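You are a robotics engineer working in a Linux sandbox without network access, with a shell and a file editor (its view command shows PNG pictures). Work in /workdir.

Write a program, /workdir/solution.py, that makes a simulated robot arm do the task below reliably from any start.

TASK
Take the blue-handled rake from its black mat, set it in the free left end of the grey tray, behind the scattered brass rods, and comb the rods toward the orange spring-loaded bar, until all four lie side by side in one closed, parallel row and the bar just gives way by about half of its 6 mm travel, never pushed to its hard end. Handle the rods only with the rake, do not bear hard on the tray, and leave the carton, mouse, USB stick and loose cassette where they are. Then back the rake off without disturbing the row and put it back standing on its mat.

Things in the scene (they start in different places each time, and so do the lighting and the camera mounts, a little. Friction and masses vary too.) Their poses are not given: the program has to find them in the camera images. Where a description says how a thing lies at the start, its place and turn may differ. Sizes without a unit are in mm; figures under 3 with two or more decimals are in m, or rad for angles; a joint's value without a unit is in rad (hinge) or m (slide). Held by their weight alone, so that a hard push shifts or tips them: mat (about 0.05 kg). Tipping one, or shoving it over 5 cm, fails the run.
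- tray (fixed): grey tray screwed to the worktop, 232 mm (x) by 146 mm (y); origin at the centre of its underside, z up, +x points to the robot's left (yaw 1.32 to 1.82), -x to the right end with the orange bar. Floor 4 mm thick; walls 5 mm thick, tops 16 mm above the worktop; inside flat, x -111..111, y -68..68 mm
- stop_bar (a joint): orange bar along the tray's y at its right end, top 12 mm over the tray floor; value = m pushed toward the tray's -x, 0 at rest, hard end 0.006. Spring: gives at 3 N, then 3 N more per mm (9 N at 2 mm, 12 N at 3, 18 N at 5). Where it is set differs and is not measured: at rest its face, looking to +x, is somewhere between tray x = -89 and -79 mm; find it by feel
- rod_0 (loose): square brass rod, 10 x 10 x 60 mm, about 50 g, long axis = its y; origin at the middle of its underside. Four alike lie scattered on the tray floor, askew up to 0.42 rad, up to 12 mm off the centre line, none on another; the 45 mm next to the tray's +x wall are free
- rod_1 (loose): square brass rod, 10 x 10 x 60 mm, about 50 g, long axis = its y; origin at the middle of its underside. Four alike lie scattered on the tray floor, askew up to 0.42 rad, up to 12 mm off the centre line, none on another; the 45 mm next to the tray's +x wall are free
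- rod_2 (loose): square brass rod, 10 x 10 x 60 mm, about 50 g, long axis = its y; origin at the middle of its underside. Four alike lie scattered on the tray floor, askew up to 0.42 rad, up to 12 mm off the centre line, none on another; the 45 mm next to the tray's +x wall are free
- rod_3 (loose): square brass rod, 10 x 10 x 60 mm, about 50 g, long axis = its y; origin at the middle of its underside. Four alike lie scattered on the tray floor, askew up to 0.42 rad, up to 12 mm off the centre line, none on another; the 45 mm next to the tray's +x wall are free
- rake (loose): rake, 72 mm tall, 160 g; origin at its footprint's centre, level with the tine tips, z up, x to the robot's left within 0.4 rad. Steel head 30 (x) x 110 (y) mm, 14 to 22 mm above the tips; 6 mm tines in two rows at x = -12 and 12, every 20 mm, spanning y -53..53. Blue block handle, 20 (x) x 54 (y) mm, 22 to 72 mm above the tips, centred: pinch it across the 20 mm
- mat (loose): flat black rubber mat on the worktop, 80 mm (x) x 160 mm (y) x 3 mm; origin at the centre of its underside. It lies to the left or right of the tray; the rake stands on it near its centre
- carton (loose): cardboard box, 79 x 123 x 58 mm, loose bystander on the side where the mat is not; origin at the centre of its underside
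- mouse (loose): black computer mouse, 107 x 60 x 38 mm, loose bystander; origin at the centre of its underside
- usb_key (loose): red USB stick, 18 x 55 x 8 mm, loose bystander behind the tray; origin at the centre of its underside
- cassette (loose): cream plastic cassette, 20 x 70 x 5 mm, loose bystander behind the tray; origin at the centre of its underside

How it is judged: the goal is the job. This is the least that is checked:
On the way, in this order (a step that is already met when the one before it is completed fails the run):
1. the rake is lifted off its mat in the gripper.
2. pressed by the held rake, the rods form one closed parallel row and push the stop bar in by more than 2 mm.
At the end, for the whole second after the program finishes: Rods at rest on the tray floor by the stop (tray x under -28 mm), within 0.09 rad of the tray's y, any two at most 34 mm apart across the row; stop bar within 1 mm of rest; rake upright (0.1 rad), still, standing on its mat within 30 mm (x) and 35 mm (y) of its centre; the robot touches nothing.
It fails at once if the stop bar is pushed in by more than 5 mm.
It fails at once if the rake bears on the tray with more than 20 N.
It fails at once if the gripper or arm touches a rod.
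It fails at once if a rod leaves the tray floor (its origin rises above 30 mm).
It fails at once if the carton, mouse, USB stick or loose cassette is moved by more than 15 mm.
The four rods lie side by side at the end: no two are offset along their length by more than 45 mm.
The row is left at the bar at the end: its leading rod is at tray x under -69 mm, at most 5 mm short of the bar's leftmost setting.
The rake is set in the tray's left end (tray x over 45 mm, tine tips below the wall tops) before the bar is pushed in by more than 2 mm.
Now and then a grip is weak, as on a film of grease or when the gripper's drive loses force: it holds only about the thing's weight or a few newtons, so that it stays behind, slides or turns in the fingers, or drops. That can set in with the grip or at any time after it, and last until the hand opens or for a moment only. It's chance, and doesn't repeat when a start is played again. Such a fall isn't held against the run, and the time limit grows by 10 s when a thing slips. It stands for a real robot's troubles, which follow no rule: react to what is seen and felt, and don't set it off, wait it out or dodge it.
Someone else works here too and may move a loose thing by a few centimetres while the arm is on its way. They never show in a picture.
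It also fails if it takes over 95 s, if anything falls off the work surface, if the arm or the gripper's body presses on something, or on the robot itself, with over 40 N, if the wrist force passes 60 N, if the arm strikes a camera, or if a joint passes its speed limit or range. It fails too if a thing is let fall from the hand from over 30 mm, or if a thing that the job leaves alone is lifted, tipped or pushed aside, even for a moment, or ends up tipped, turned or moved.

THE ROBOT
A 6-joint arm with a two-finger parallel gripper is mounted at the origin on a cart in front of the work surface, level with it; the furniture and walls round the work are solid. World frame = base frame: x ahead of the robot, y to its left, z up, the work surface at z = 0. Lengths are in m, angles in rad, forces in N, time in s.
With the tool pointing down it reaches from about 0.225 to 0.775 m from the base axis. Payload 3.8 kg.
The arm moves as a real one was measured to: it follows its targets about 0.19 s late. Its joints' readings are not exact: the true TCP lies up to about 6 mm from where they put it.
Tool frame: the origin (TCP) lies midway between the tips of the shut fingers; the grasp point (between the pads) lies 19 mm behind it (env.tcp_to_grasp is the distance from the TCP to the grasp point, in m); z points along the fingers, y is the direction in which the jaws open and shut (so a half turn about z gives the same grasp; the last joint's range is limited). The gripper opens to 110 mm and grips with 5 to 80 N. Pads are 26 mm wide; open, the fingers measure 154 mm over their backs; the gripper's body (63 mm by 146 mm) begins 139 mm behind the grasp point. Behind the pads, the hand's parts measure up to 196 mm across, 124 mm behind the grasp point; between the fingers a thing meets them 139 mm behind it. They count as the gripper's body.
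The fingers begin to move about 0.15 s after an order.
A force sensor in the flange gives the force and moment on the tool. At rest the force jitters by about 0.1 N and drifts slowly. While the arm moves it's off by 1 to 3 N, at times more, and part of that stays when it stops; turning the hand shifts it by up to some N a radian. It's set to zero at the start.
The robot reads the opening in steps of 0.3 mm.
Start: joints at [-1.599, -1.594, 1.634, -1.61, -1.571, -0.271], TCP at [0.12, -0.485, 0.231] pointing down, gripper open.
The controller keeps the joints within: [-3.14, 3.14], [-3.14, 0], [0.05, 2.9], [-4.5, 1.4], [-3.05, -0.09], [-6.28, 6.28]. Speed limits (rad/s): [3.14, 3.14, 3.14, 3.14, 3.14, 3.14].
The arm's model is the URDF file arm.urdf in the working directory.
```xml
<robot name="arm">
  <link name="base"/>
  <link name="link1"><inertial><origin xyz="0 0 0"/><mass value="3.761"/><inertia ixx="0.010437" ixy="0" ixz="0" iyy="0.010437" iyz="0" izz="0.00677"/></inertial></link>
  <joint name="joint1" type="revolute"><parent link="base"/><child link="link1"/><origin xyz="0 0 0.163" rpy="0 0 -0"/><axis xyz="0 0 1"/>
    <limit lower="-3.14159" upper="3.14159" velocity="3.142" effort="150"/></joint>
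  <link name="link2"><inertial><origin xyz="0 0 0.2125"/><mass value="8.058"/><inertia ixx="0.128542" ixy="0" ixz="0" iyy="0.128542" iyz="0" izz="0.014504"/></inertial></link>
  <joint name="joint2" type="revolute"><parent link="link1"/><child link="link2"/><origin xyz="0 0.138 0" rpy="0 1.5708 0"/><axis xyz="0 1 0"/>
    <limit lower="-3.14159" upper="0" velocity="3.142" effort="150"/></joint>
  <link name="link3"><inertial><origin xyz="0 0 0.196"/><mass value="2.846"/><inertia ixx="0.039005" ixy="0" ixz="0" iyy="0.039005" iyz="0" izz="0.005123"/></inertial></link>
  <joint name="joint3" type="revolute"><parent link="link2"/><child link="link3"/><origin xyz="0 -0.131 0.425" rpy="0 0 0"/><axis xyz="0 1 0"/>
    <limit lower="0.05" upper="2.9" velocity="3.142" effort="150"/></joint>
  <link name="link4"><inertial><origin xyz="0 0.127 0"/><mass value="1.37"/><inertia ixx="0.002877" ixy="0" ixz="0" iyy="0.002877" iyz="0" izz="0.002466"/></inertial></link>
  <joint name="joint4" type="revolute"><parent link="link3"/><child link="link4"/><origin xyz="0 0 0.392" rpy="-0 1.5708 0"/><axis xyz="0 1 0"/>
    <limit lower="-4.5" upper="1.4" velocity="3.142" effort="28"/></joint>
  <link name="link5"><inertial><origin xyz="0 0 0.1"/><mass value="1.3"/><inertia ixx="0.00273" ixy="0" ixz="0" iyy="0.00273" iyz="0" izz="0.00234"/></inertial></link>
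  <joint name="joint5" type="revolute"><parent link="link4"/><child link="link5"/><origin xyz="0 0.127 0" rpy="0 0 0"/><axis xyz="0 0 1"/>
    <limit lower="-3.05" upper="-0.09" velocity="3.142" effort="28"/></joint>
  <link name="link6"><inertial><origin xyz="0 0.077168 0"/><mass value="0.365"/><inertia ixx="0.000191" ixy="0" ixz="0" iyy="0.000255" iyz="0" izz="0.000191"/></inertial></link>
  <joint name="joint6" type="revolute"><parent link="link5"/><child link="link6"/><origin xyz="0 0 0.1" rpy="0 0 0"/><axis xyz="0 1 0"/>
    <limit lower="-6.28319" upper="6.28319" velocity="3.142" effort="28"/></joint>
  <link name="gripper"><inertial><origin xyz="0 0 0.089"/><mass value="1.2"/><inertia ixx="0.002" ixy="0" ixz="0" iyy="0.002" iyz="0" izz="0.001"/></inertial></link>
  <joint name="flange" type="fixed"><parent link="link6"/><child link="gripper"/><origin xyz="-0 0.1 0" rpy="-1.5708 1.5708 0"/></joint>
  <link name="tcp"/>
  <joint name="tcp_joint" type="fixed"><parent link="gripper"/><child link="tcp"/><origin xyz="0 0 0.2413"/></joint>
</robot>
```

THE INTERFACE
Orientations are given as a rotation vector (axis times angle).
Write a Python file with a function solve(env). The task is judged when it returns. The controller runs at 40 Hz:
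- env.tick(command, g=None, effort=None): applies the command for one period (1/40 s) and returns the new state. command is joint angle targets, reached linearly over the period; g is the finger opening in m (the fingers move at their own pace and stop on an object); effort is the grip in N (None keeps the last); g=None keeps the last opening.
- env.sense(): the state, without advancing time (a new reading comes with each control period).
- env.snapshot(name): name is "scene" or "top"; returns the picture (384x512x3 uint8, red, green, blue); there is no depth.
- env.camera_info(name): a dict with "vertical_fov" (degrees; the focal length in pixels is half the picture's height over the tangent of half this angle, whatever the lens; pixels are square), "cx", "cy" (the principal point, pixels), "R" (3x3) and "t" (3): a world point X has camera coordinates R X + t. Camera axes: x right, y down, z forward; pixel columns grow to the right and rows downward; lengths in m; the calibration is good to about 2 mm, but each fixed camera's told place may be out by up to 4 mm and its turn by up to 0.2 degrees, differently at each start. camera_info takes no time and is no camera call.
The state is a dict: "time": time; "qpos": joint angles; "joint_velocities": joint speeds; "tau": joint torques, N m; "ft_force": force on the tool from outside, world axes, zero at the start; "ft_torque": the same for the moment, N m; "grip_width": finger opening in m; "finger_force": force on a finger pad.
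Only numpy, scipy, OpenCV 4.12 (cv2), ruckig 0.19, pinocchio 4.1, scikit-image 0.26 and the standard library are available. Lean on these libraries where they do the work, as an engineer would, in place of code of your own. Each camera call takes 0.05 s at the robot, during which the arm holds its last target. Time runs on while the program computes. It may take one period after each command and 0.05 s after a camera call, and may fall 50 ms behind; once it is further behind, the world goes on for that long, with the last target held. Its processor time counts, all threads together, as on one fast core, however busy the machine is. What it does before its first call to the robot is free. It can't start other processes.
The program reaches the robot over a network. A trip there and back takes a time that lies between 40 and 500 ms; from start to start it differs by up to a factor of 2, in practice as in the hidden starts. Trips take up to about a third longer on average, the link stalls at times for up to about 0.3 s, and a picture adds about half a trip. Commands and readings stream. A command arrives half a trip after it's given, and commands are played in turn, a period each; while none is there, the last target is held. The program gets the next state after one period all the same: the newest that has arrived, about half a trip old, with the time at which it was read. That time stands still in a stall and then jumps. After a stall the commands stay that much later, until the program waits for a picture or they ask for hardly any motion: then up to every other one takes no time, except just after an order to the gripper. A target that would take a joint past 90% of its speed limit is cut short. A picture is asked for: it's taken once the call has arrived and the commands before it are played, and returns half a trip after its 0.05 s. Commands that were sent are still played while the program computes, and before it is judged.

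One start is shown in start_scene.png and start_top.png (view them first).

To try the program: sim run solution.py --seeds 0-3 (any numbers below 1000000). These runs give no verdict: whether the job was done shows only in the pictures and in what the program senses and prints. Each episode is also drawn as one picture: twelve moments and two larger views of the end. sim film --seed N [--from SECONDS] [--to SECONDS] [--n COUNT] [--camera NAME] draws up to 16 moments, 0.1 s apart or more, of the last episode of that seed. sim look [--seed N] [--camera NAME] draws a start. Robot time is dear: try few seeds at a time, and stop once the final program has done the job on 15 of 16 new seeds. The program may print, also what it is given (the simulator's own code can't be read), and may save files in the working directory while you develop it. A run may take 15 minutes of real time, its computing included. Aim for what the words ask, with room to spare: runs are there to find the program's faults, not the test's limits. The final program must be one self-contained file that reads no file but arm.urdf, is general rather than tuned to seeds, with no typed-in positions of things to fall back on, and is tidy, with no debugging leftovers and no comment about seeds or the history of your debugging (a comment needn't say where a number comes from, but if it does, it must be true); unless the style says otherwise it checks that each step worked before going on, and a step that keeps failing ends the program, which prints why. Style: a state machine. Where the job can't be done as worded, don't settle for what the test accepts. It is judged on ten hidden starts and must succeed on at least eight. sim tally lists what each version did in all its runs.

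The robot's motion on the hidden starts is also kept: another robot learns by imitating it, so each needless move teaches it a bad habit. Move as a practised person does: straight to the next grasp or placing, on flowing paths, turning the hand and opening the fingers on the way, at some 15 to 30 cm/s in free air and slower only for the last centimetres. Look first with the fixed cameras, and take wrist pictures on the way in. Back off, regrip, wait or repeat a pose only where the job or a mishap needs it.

View /workdir/start_scene.png

View /workdir/start_top.png

```bash
cd /workdir; ls -la; sim --help; cat arm.urdf | head -5; nproc; python3 --version
```

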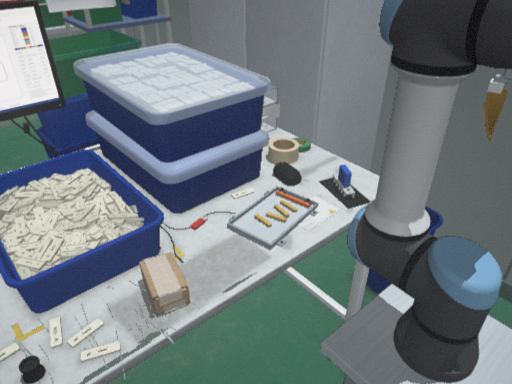

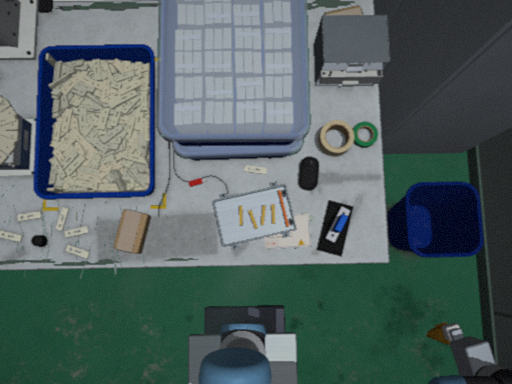

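```text
total 668
drwxr-xr-x  3 agent agent   4096 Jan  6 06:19 .
drwxr-xr-x 23 root  root    4096 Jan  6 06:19 ..
-rw-r--r--  1 agent agent   2853 Jan  1  1970 arm.urdf
drwxr-xr-x  2 agent agent   4096 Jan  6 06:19 pics
-rw-r--r--  1 agent agent 335210 Jan  1  1970 start_scene.png
-rw-r--r--  1 agent agent 330625 Jan  1  1970 start_top.png
usage: sim [-h] {run,look,film,tally} ...

positional arguments:
  {run,look,film,tally}

options:
  -h, --help            show this help message and exit
<robot name="arm">
  <link name="base"/>
  <link name="link1"><inertial><origin xyz="0 0 0"/><mass value="3.761"/><inertia ixx="0.010437" ixy="0" ixz="0" iyy="0.010437" iyz="0" izz="0.00677"/></inertial></link>
  <joint name="joint1" type="revolute"><parent link="base"/><child link="link1"/><origin xyz="0 0 0.163" rpy="0 0 -0"/><axis xyz="0 0 1"/>
    <limit lower="-3.14159" upper="3.14159" velocity="3.142" effort="150"/></joint>
4
Python 3.13.15
```

```bash
cd /workdir; sim run --help; sim look --help; sim film --help; sim tally --help; ls pics; python3 -c "
import cv2
for n in ['scene','top']:
    im=cv2.imread(f'start_{n}.png')
    c=im[150:280,200:390]
    cv2.imwrite(f'/tmp/z_{n}.png',cv2.resize(c,None,fx=7,fy=7,interpolation=cv2.INTER_CUBIC))
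"
```

View /tmp/z_scene.png

View /tmp/z_top.png

```text
usage: sim run [-h] [--seeds SEEDS] [--film] program

positional arguments:
  program

options:
  -h, --help     show this help message and exit
  --seeds SEEDS
  --film
usage: sim look [-h] [--seed SEED] [--camera CAMERA]

options:
  -h, --help       show this help message and exit
  --seed SEED
  --camera CAMERA
usage: sim film [-h] [--seed SEED] [--from START] [--to STOP] [--n N]
                [--camera CAMERA]

options:
  -h, --help       show this help message and exit
  --seed SEED
  --from START
  --to STOP
  --n N
  --camera CAMERA
usage: sim tally [-h] [program]

positional arguments:
  program

options:
  -h, --help  show this help message and exit
```

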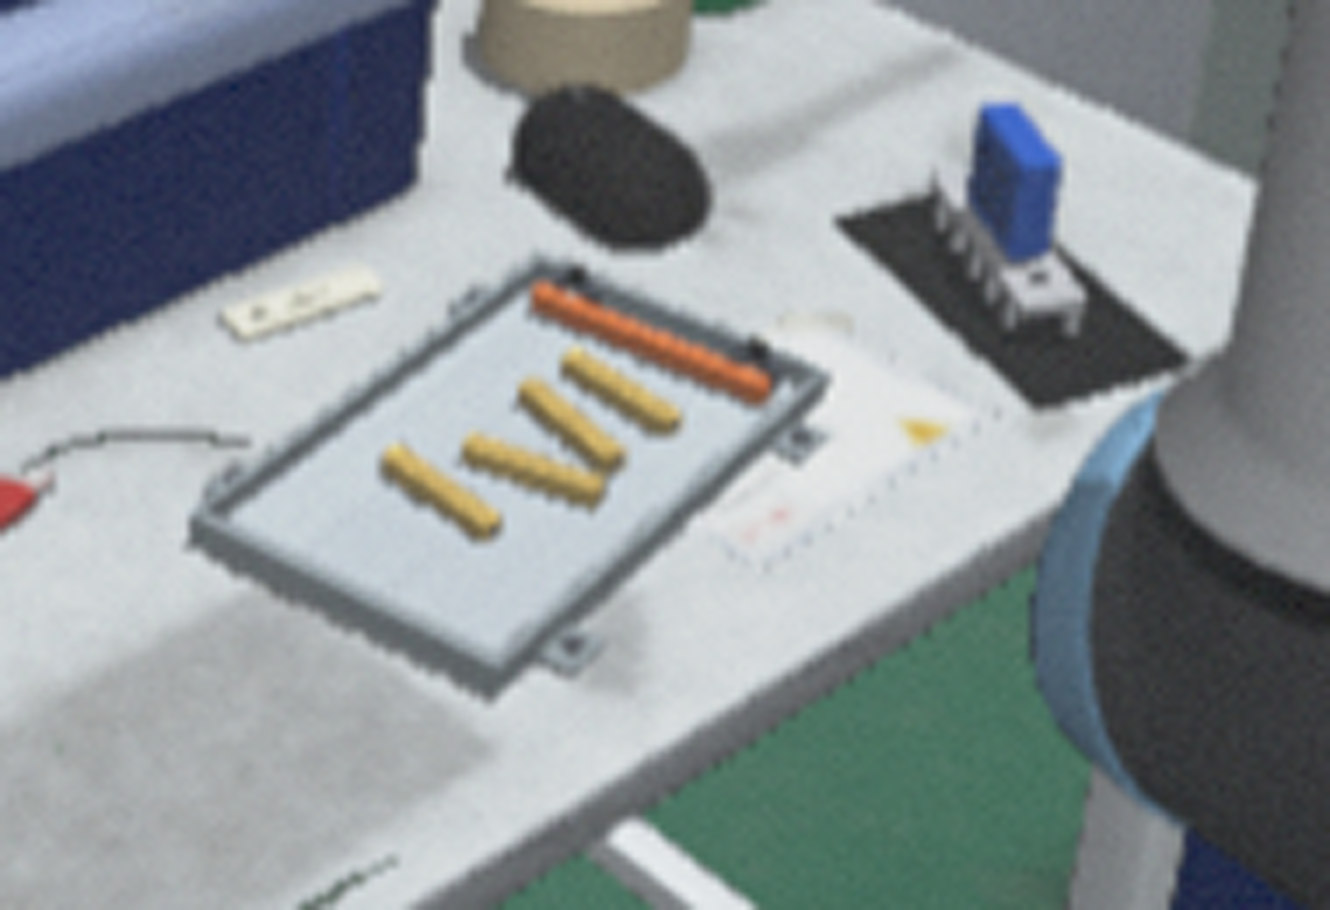

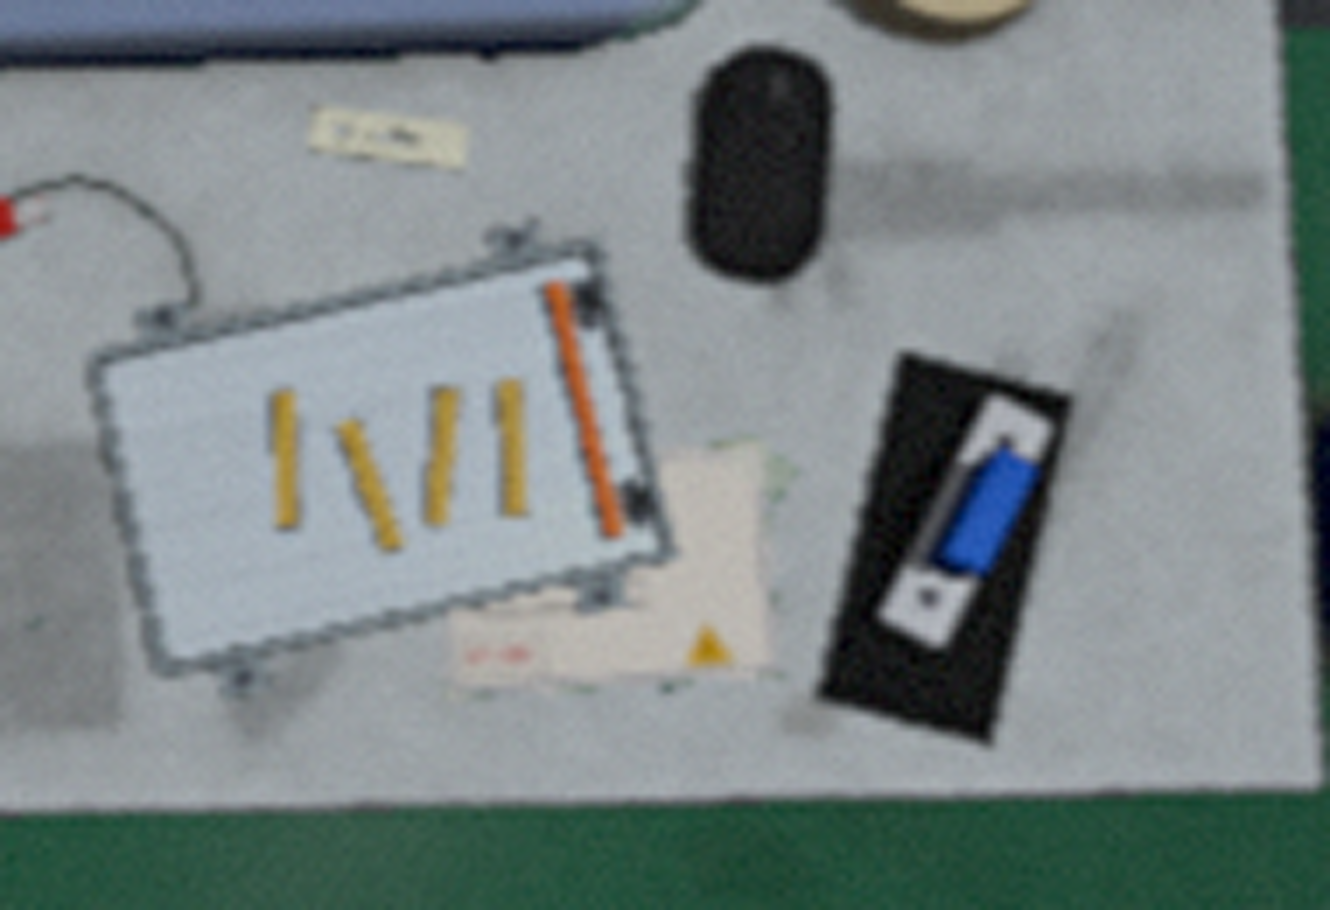

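```bash
cd /workdir; for s in 1 2 3; do sim look --seed $s; done; sim look --seed 4 --camera top; ls -la pics
```

```text
picture: /workdir/pics/look_1.png
picture: /workdir/pics/look_2.png
picture: /workdir/pics/look_3.png
picture: /workdir/pics/look_4.png
total 1344
drwxr-xr-x 2 agent agent   4096 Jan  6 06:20 .
drwxr-xr-x 3 agent agent   4096 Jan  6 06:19 ..
-rw-r--r-- 1 agent agent 343153 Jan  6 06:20 look_1.png
-rw-r--r-- 1 agent agent 342080 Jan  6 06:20 look_2.png
-rw-r--r-- 1 agent agent 344783 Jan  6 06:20 look_3.png
-rw-r--r-- 1 agent agent 331159 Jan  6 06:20 look_4.png
```

```bash
cd /workdir; mkdir -p looks; for s in $(seq 0 11); do for c in scene top; do sim look --seed $s --camera $c >/dev/null; cp pics/look_$s.png looks/${c}_$s.png; done; done
python3 -c "
import cv2,numpy as np
for n,box in [('scene',(140,340,100,420)),('top',(120,320,80,400))]:
    ims=[cv2.imread(f'looks/{n}_{s}.png')[box[0]:box[1],box[2]:box[3]] for s in range(12)]
    m=np.vstack([np.hstack(ims[i*3:i*3+3]) for i in range(4)])
    cv2.imwrite(f'/tmp/m_{n}.png',cv2.resize(m,None,fx=1.7,fy=1.7,interpolation=cv2.INTER_CUBIC))
"
```

View /tmp/m_scene.png

View /tmp/m_top.png

```text
cp: cannot stat 'pics/look_0.png': No such file or directory
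cp: cannot stat 'pics/look_0.png': No such file or directory
[ WARN:0@0.019] global loadsave.cpp:275 findDecoder imread_('looks/scene_0.png'): can't open/read file: check file path/integrity
Traceback (most recent call last):
  File "<string>", line 4, in <module>
    ims=[cv2.imread(f'looks/{n}_{s}.png')[box[0]:box[1],box[2]:box[3]] for s in range(12)]
         ~~~~~~~~~~~~~~~~~~~~~~~~~~~~~~~~^^^^^^^^^^^^^^^^^^^^^^^^^^^^^
TypeError: 'NoneType' object is not subscriptable
```

```text
The path /tmp/m_scene.png does not exist. Please provide a valid path.
```

```text
The path /tmp/m_top.png does not exist. Please provide a valid path.
```

```bash
cd /workdir; sim look --seed 0; for c in scene top; do sim look --seed 12 --camera $c >/dev/null; cp pics/look_12.png looks/${c}_12.png; done
python3 -c "
import cv2,numpy as np
for n,box in [('scene',(140,340,100,420)),('top',(120,320,80,400))]:
    ims=[cv2.imread(f'looks/{n}_{s}.png')[box[0]:box[1],box[2]:box[3]] for s in range(1,13)]
    m=np.vstack([np.hstack(ims[i*3:i*3+3]) for i in range(4)])
    cv2.imwrite(f'/tmp/m_{n}.png',cv2.resize(m,None,fx=1.7,fy=1.7,interpolation=cv2.INTER_CUBIC))
"
```

View /tmp/m_scene.png

View /tmp/m_top.png

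```text
picture: /workdir/pics/look_29.png
```

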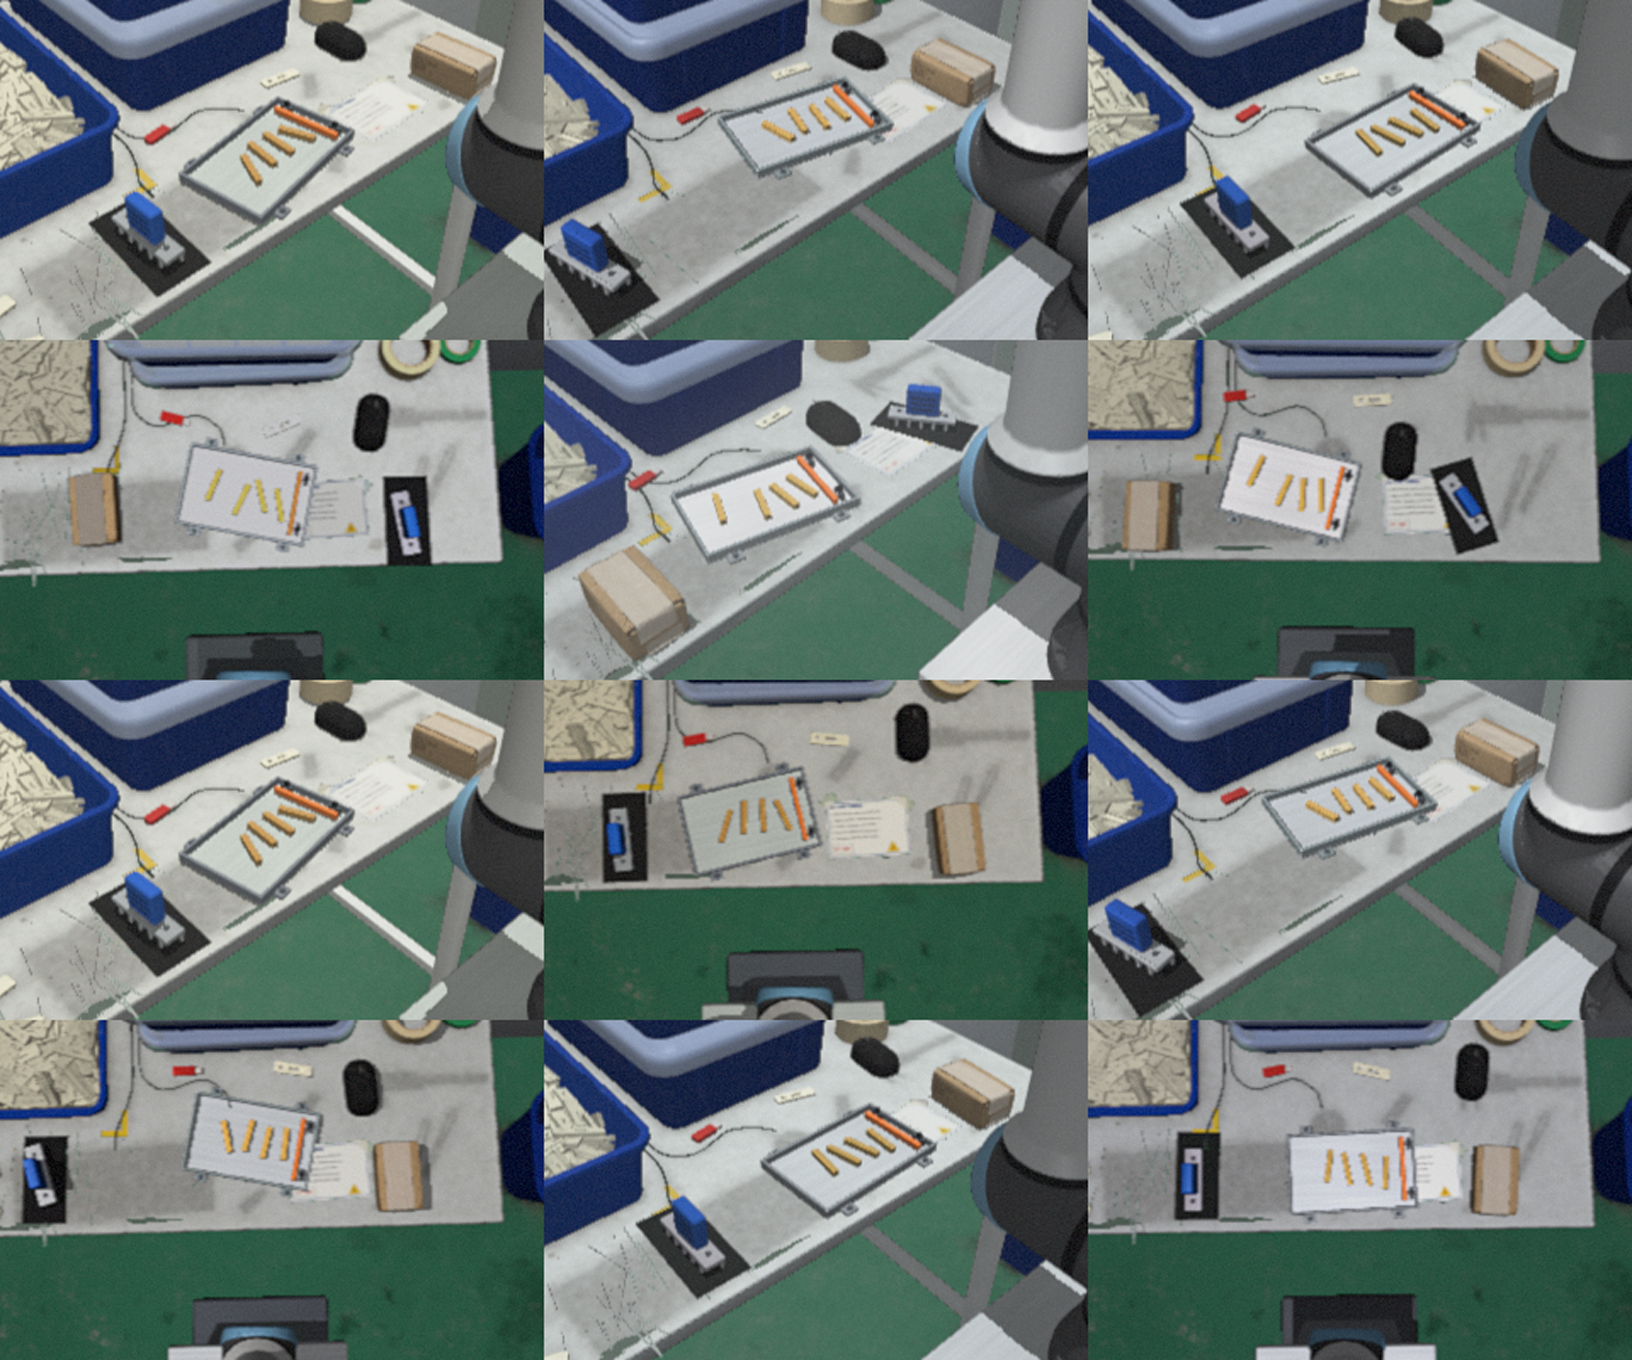

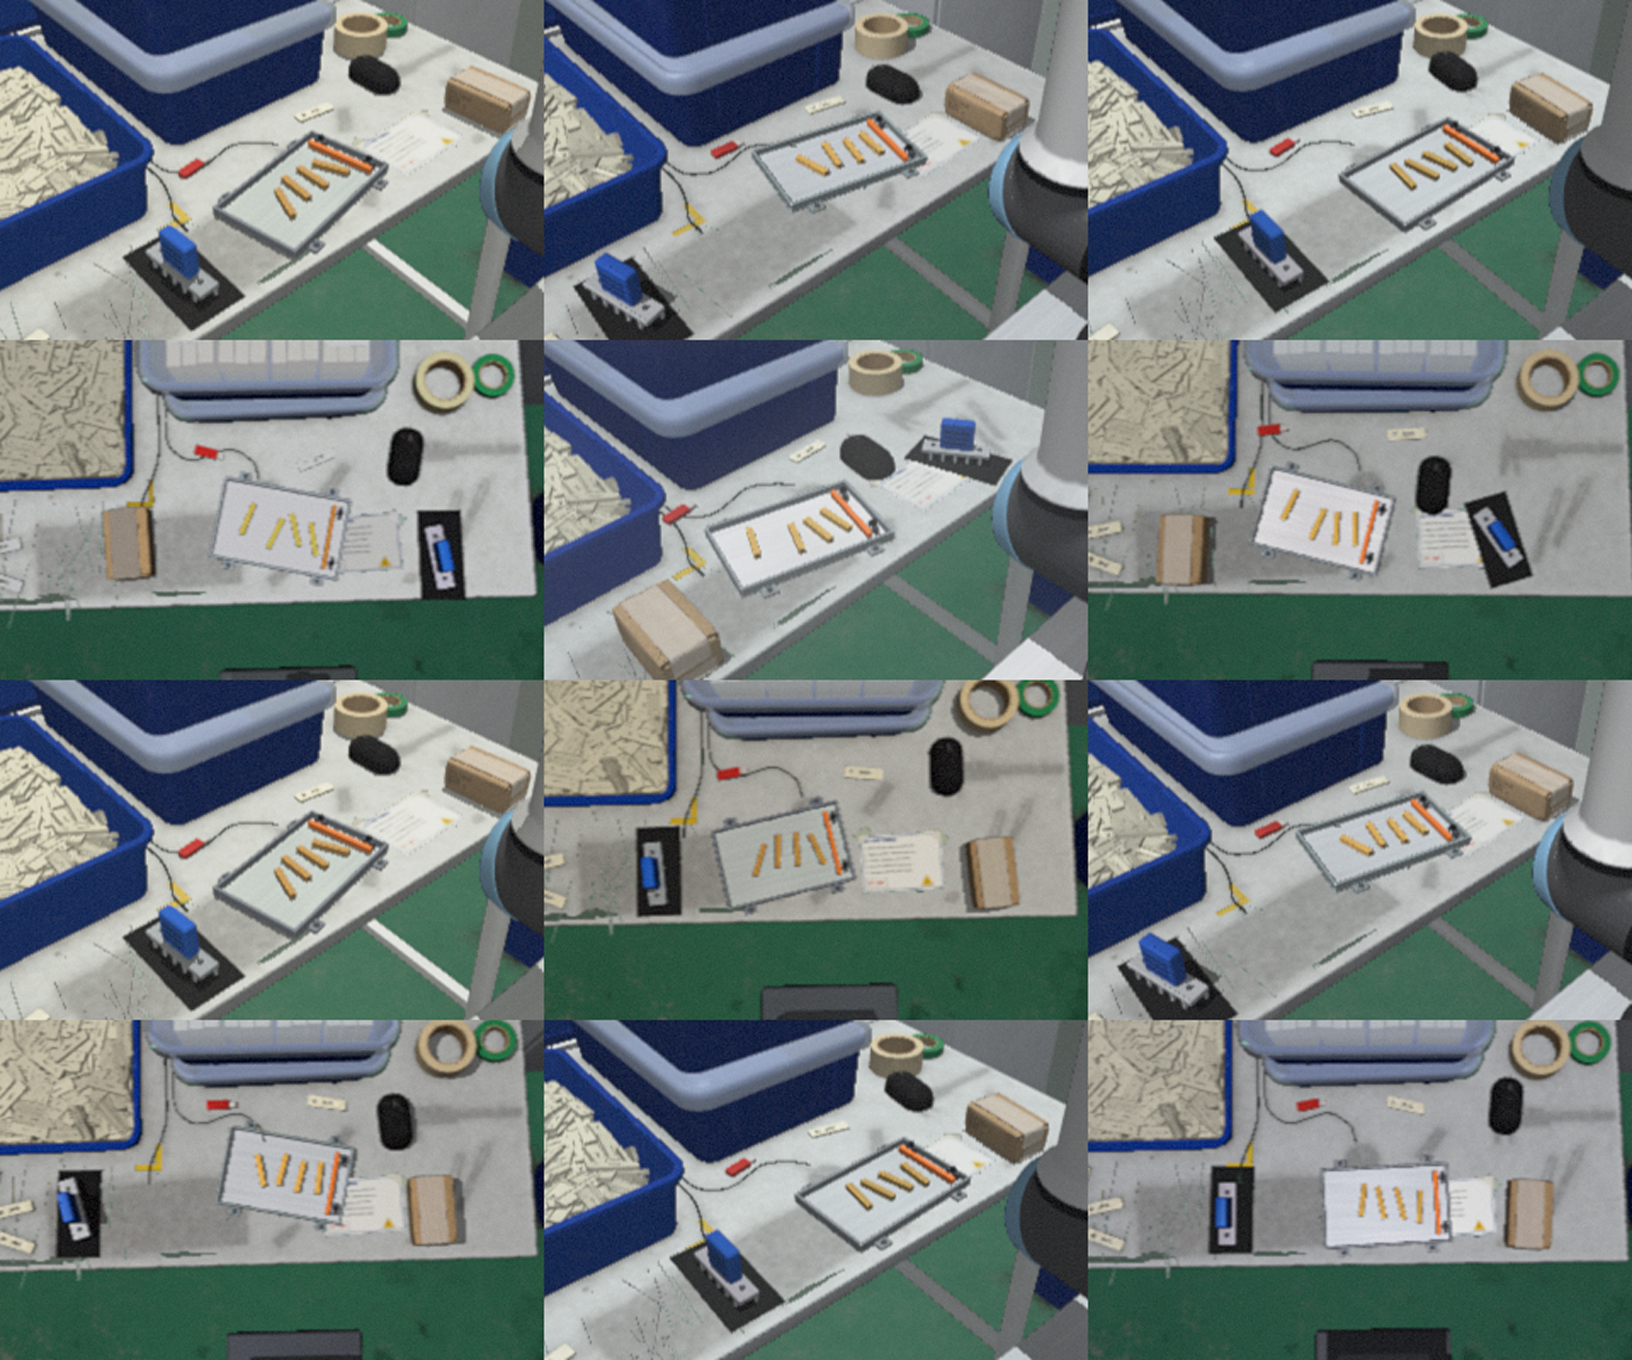

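```bash
cd /workdir; rm looks/*; for s in $(seq 0 11); do cp pics/look_$((5+2*s)).png looks/scene_$s.png; cp pics/look_$((6+2*s)).png looks/top_$s.png; done
mkdir -p data; cat > probe.py <<'E'
import numpy as np, pickle, time, os
def solve(env):
    s=env.sense(); print(s)
    print([a for a in dir(env) if not a.startswith('_')], env.tcp_to_grasp)
    d={}
    for n in ('scene','top'):
        d[n]=env.snapshot(n); d[n+'_info']=env.camera_info(n); print(n,env.sense()['time'], d[n+'_info'])
    q=np.array(s['qpos'])
    ts=[env.tick(q)['time'] for _ in range(8)]
    print(np.round(ts,3))
    k=len(os.listdir('data'))
    pickle.dump(d,open(f'data/p_{int(abs(d["top_info"]["t"][0])*1e7)}.pkl','wb'))
E
sim run probe.py --seeds 0-3; ls data
```

```text
seed 0: ran (1.98 s)
  peaks (forces smoothed over 0.04 s; joint_speed as a share of its limit): {'wrist_N': 0.04, 'joint_speed': 0.0}
  printed:
    {'time': 0.0, 'qpos': array([-1.5993  , -1.594296,  1.6338  , -1.610304, -1.5708  , -0.271308]), 'joint_velocities': array([ 0.00089485, -0.00042521, -0.00095462, -0.00129272, -0.0006695 ,
           -0.00012817]), 'tau': array([ 6.30663040e-03, -2.36179488e+01, -2.45468062e+01, -2.80939676e+00,
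            6.58856084e-04,  3.06770390e-03]), 'ft_force': array([0., 0., 0.]), 'ft_torque': array([-5.15648641e-05, -7.25534112e-04,  4.38883130e-04]), 'finger_force': 0.0, 'grip_width': 0.11058}
    ['IKError', 'camera_info', 'sense', 'snapshot', 'tcp_to_grasp', 'tick'] 0.0189
    scene 0.15 {'vertical_fov': 50.34198330344166, 'cx': 259.36592670373216, 'cy': 194.09398191861933, 'R': array([[-0.6790884 , -0.73371256, -0.0224686 ],
           [-0.41074526,  0.40517788, -0.81677367],
           [ 0.60838087, -0.54543265, -0.57652055]]), 't': array([0.32773099, 0.25685853, 0.76174628])}
    top 0.375 {'vertical_fov': 47.321711307242005, 'cx': 253.81568426433716, 'cy': 203.504355549626, 'R': array([[ 0.00406113, -0.9999894 ,  0.00216832],
           [-0.99085028, -0.00431652, -0.13489656],
           [ 0.13490449, -0.00160065, -0.99085731]]), 't': array([-0.00789355,  0.55209226,  1.27772278])}
    [0.4   0.425 0.45  0.467 0.483 0.508 0.558 0.575]
seed 1: ran (2.06 s, 0.12 s of it while the program computed)
  peaks (forces smoothed over 0.04 s; joint_speed as a share of its limit): {'wrist_N': 0.04, 'joint_speed': 0.0}
  printed:
    {'time': 0.0, 'qpos': array([-1.5993  , -1.594296,  1.6338  , -1.610304, -1.5708  , -0.271296]), 'joint_velocities': array([-0.0001912 ,  0.00034038, -0.00072299, -0.00070445,  0.00235262,
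            0.00124216]), 'tau': array([ 7.95617886e-03, -2.36279236e+01, -2.45430414e+01, -2.80826711e+00,
            9.06458791e-03,  7.10864649e-03]), 'ft_force': array([0., 0., 0.]), 'ft_torque': array([0.00840935, 0.00560591, 0.00316874]), 'finger_force': 0.0, 'grip_width': 0.11058}
    ['IKError', 'camera_info', 'sense', 'snapshot', 'tcp_to_grasp', 'tick'] 0.0189
    scene 0.2667 {'vertical_fov': 50.34198330344166, 'cx': 259.36592670373216, 'cy': 194.09398191861933, 'R': array([[-0.64690119, -0.76256209, -0.00423159],
           [-0.43755058,  0.37571882, -0.81693626],
           [ 0.62455451, -0.52662551, -0.57671244]]), 't': array([0.35953486, 0.27334848, 0.75614149])}
    top 0.425 {'vertical_fov': 47.321711307242005, 'cx': 253.81568426433716, 'cy': 203.504355549626, 'R': array([[-0.0192796 , -0.99979723,  0.00581285],
           [-0.99371128,  0.01852019, -0.11043049],
           [ 0.11030045, -0.00790535, -0.99386685]]), 't': array([-0.01541572,  0.52257366,  1.28773788])}
    [0.45  0.5   0.525 0.558 0.575 0.583 0.633 0.658]
seed 2: ran (2.15 s)
  peaks (forces smoothed over 0.04 s; joint_speed as a share of its limit): {'wrist_N': 0.04, 'joint_speed': 0.0}
  printed:
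    {'time': 0.0, 'qpos': array([-1.5993  , -1.594296,  1.6338  , -1.610304, -1.5708  , -0.271296]), 'joint_velocities': array([-3.87043972e-04, -6.40166613e-04,  1.61683389e-03, -7.24438937e-05,
            1.59163713e-03, -1.28297456e-03]), 'tau': array([ 6.33395689e-03, -2.36346287e+01, -2.45471035e+01, -2.80954841e+00,
            1.34907943e-03, -5.45438700e-03]), 'ft_force': array([0., 0., 0.]), 'ft_torque': array([-0.00012909,  0.0012217 ,  0.00092127]), 'finger_force': 0.0, 'grip_width': 0.11058}
    ['IKError', 'camera_info', 'sense', 'snapshot', 'tcp_to_grasp', 'tick'] 0.0189
    scene 0.25 {'vertical_fov': 50.34198330344166, 'cx': 259.36592670373216, 'cy': 194.09398191861933, 'R': array([[-0.65514769, -0.75549866,  0.00181143],
           [-0.43946702,  0.37914126, -0.8143222 ],
           [ 0.61453254, -0.53429737, -0.58041026]]), 't': array([0.32295982, 0.2732981 , 0.76657628])}
    top 0.4917 {'vertical_fov': 47.321711307242005, 'cx': 253.81568426433716, 'cy': 203.504355549626, 'R': array([[-0.02891381, -0.99956305, -0.00613962],
           [-0.99107198,  0.02946688, -0.13003091],
           [ 0.13015501,  0.00232512, -0.99149093]]), 't': array([-0.00264184,  0.53627395,  1.30566617])}
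    [0.517 0.542 0.567 0.592 0.617 0.642 0.667 0.667]
seed 3: ran (2.01 s, 0.05 s of it while the program computed)
  peaks (forces smoothed over 0.04 s; joint_speed as a share of its limit): {'wrist_N': 0.04, 'joint_speed': 0.0}
  printed:
    {'time': 0.0, 'qpos': array([-1.5993  , -1.594296,  1.6338  , -1.610304, -1.5708  , -0.271296]), 'joint_velocities': array([-0.00064568,  0.00084822,  0.00079   ,  0.00024018,  0.00032977,
           -0.00091416]), 'tau': array([-3.26289022e-05, -2.36458941e+01, -2.45488172e+01, -2.80101440e+00,
            4.93861716e-03, -1.06584612e-03]), 'ft_force': array([0., 0., 0.]), 'ft_torque': array([-0.00662022,  0.00103691,  0.00504676]), 'finger_force': 0.0, 'grip_width': 0.11058}
    ['IKError', 'camera_info', 'sense', 'snapshot', 'tcp_to_grasp', 'tick'] 0.0189
    scene 0.2 {'vertical_fov': 50.34198330344166, 'cx': 259.36592670373216, 'cy': 194.09398191861933, 'R': array([[-0.6387809 , -0.76914196,  0.0194834 ],
           [-0.45505982,  0.3572708 , -0.81564584],
           [ 0.62038659, -0.5298851 , -0.57822336]]), 't': array([0.3351986 , 0.28743579, 0.76631399])}
    top 0.3833 {'vertical_fov': 47.321711307242005, 'cx': 253.81568426433716, 'cy': 203.504355549626, 'R': array([[-0.01251259, -0.99990793, -0.00524991],
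           [-0.99296361,  0.01304366, -0.11769932],
           [ 0.11775696,  0.00374025, -0.9930354 ]]), 't': array([-0.01017293,  0.53461398,  1.30583528])}
    [0.408 0.442 0.475 0.5   0.525 0.55  0.575 0.6  ]
seed 0 drawn, picture: /workdir/pics/film_4_0.png
seed 1 drawn, picture: /workdir/pics/film_4_1.png
seed 2 drawn, picture: /workdir/pics/film_4_2.png
seed 3 drawn, picture: /workdir/pics/film_4_3.png
4 run
p_101729.pkl
p_154157.pkl
p_26418.pkl
p_78935.pkl
```

View /workdir/pics/film_4_1.png

```bash
cd /workdir; mv data/p_78935.pkl data/s0.pkl; mv data/p_154157.pkl data/s1.pkl; mv data/p_26418.pkl data/s2.pkl; mv data/p_101729.pkl data/s3.pkl
cat > /tmp/ortho.py <<'E'
import pickle,numpy as np,cv2
def proj(info,P):
    f=192/np.tan(np.radians(info['vertical_fov'])/2)
    c=P@info['R'].T+info['t']
    return np.stack([f*c[...,0]/c[...,2]+info['cx'],f*c[...,1]/c[...,2]+info['cy']],-1)
rows=[]
for s in range(4):
    d=pickle.load(open(f'data/s{s}.pkl','rb'))
    r=[]
    for n in('top','scene'):
        i=d[n+'_info']; print(n,-i['R'].T@i['t'])
        X,Y=np.meshgrid(np.arange(0.70,0.30,-.001),np.arange(.45,-.45,-.001),indexing='ij')
        uv=proj(i,np.stack([X,Y,0*X+0.004],-1)).astype('f')
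        o=cv2.remap(d[n],uv[...,0],uv[...,1],cv2.INTER_CUBIC)
        o[::100]=(255,0,0);o[:,50::100]=(255,0,0)
        r.append(o)
    rows.append(np.hstack(r))
cv2.imwrite('/tmp/o.png',np.vstack(rows)[...,::-1])
E
python3 /tmp/ortho.py
```

View /tmp/o.png

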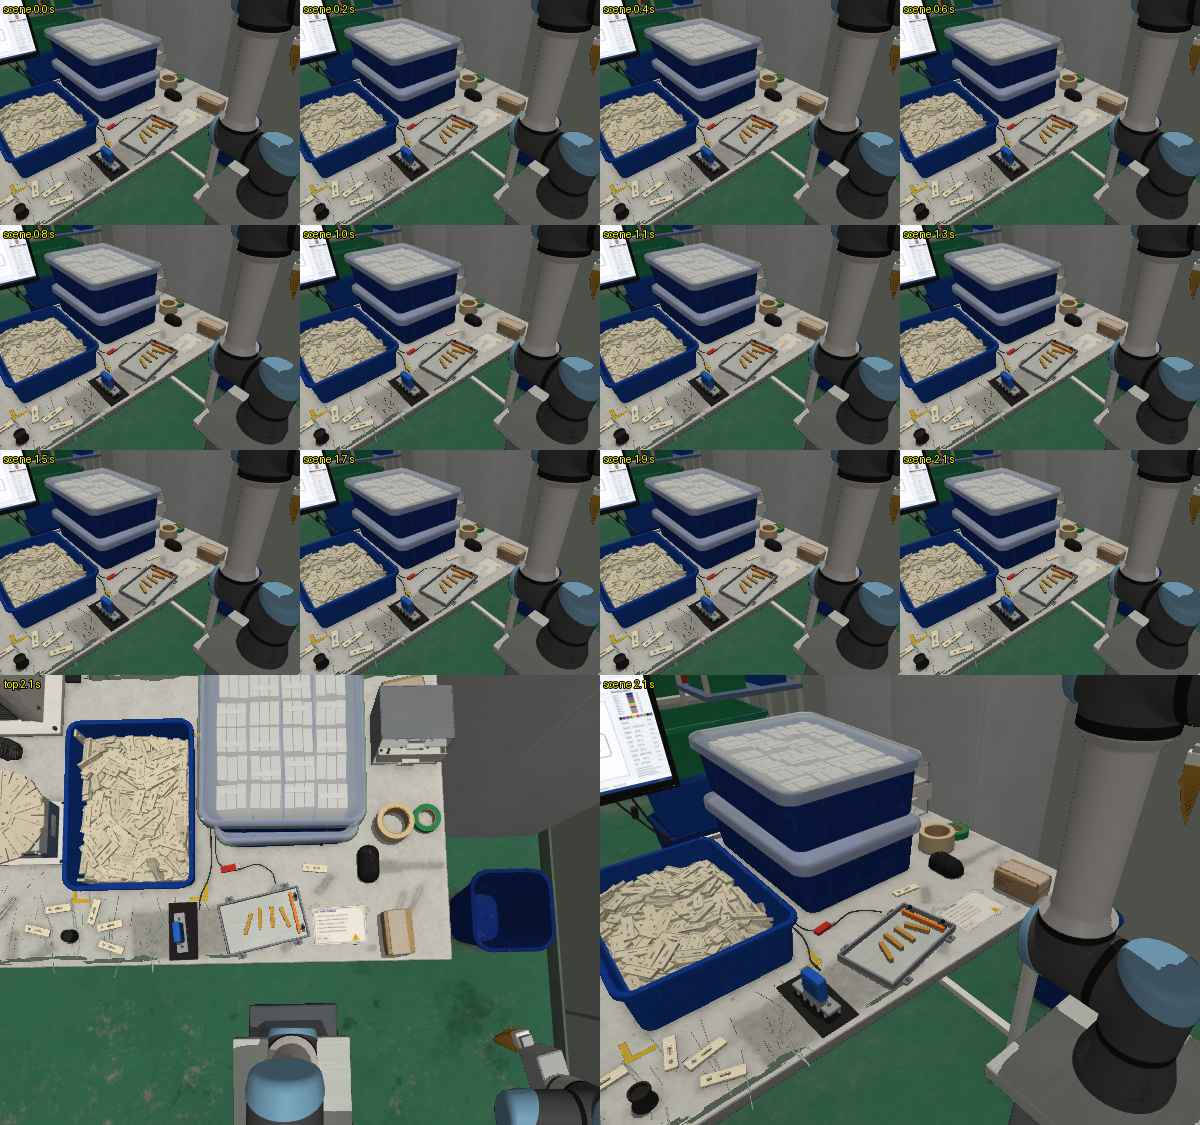

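```text
top [ 0.37470228 -0.00346517  1.34053343]
scene [-0.13537013  0.55186824  0.65632133]
top [ 0.37695207 -0.01491073  1.33763767]
scene [-0.12006426  0.56966888  0.66090589]
top [ 0.36147071 -0.02147884  1.36427214]
scene [-0.13939419  0.54995681  0.66689643]
top [ 0.37695374 -0.02202947  1.35961096]
scene [-0.13049198  0.56118126  0.67101565]
```

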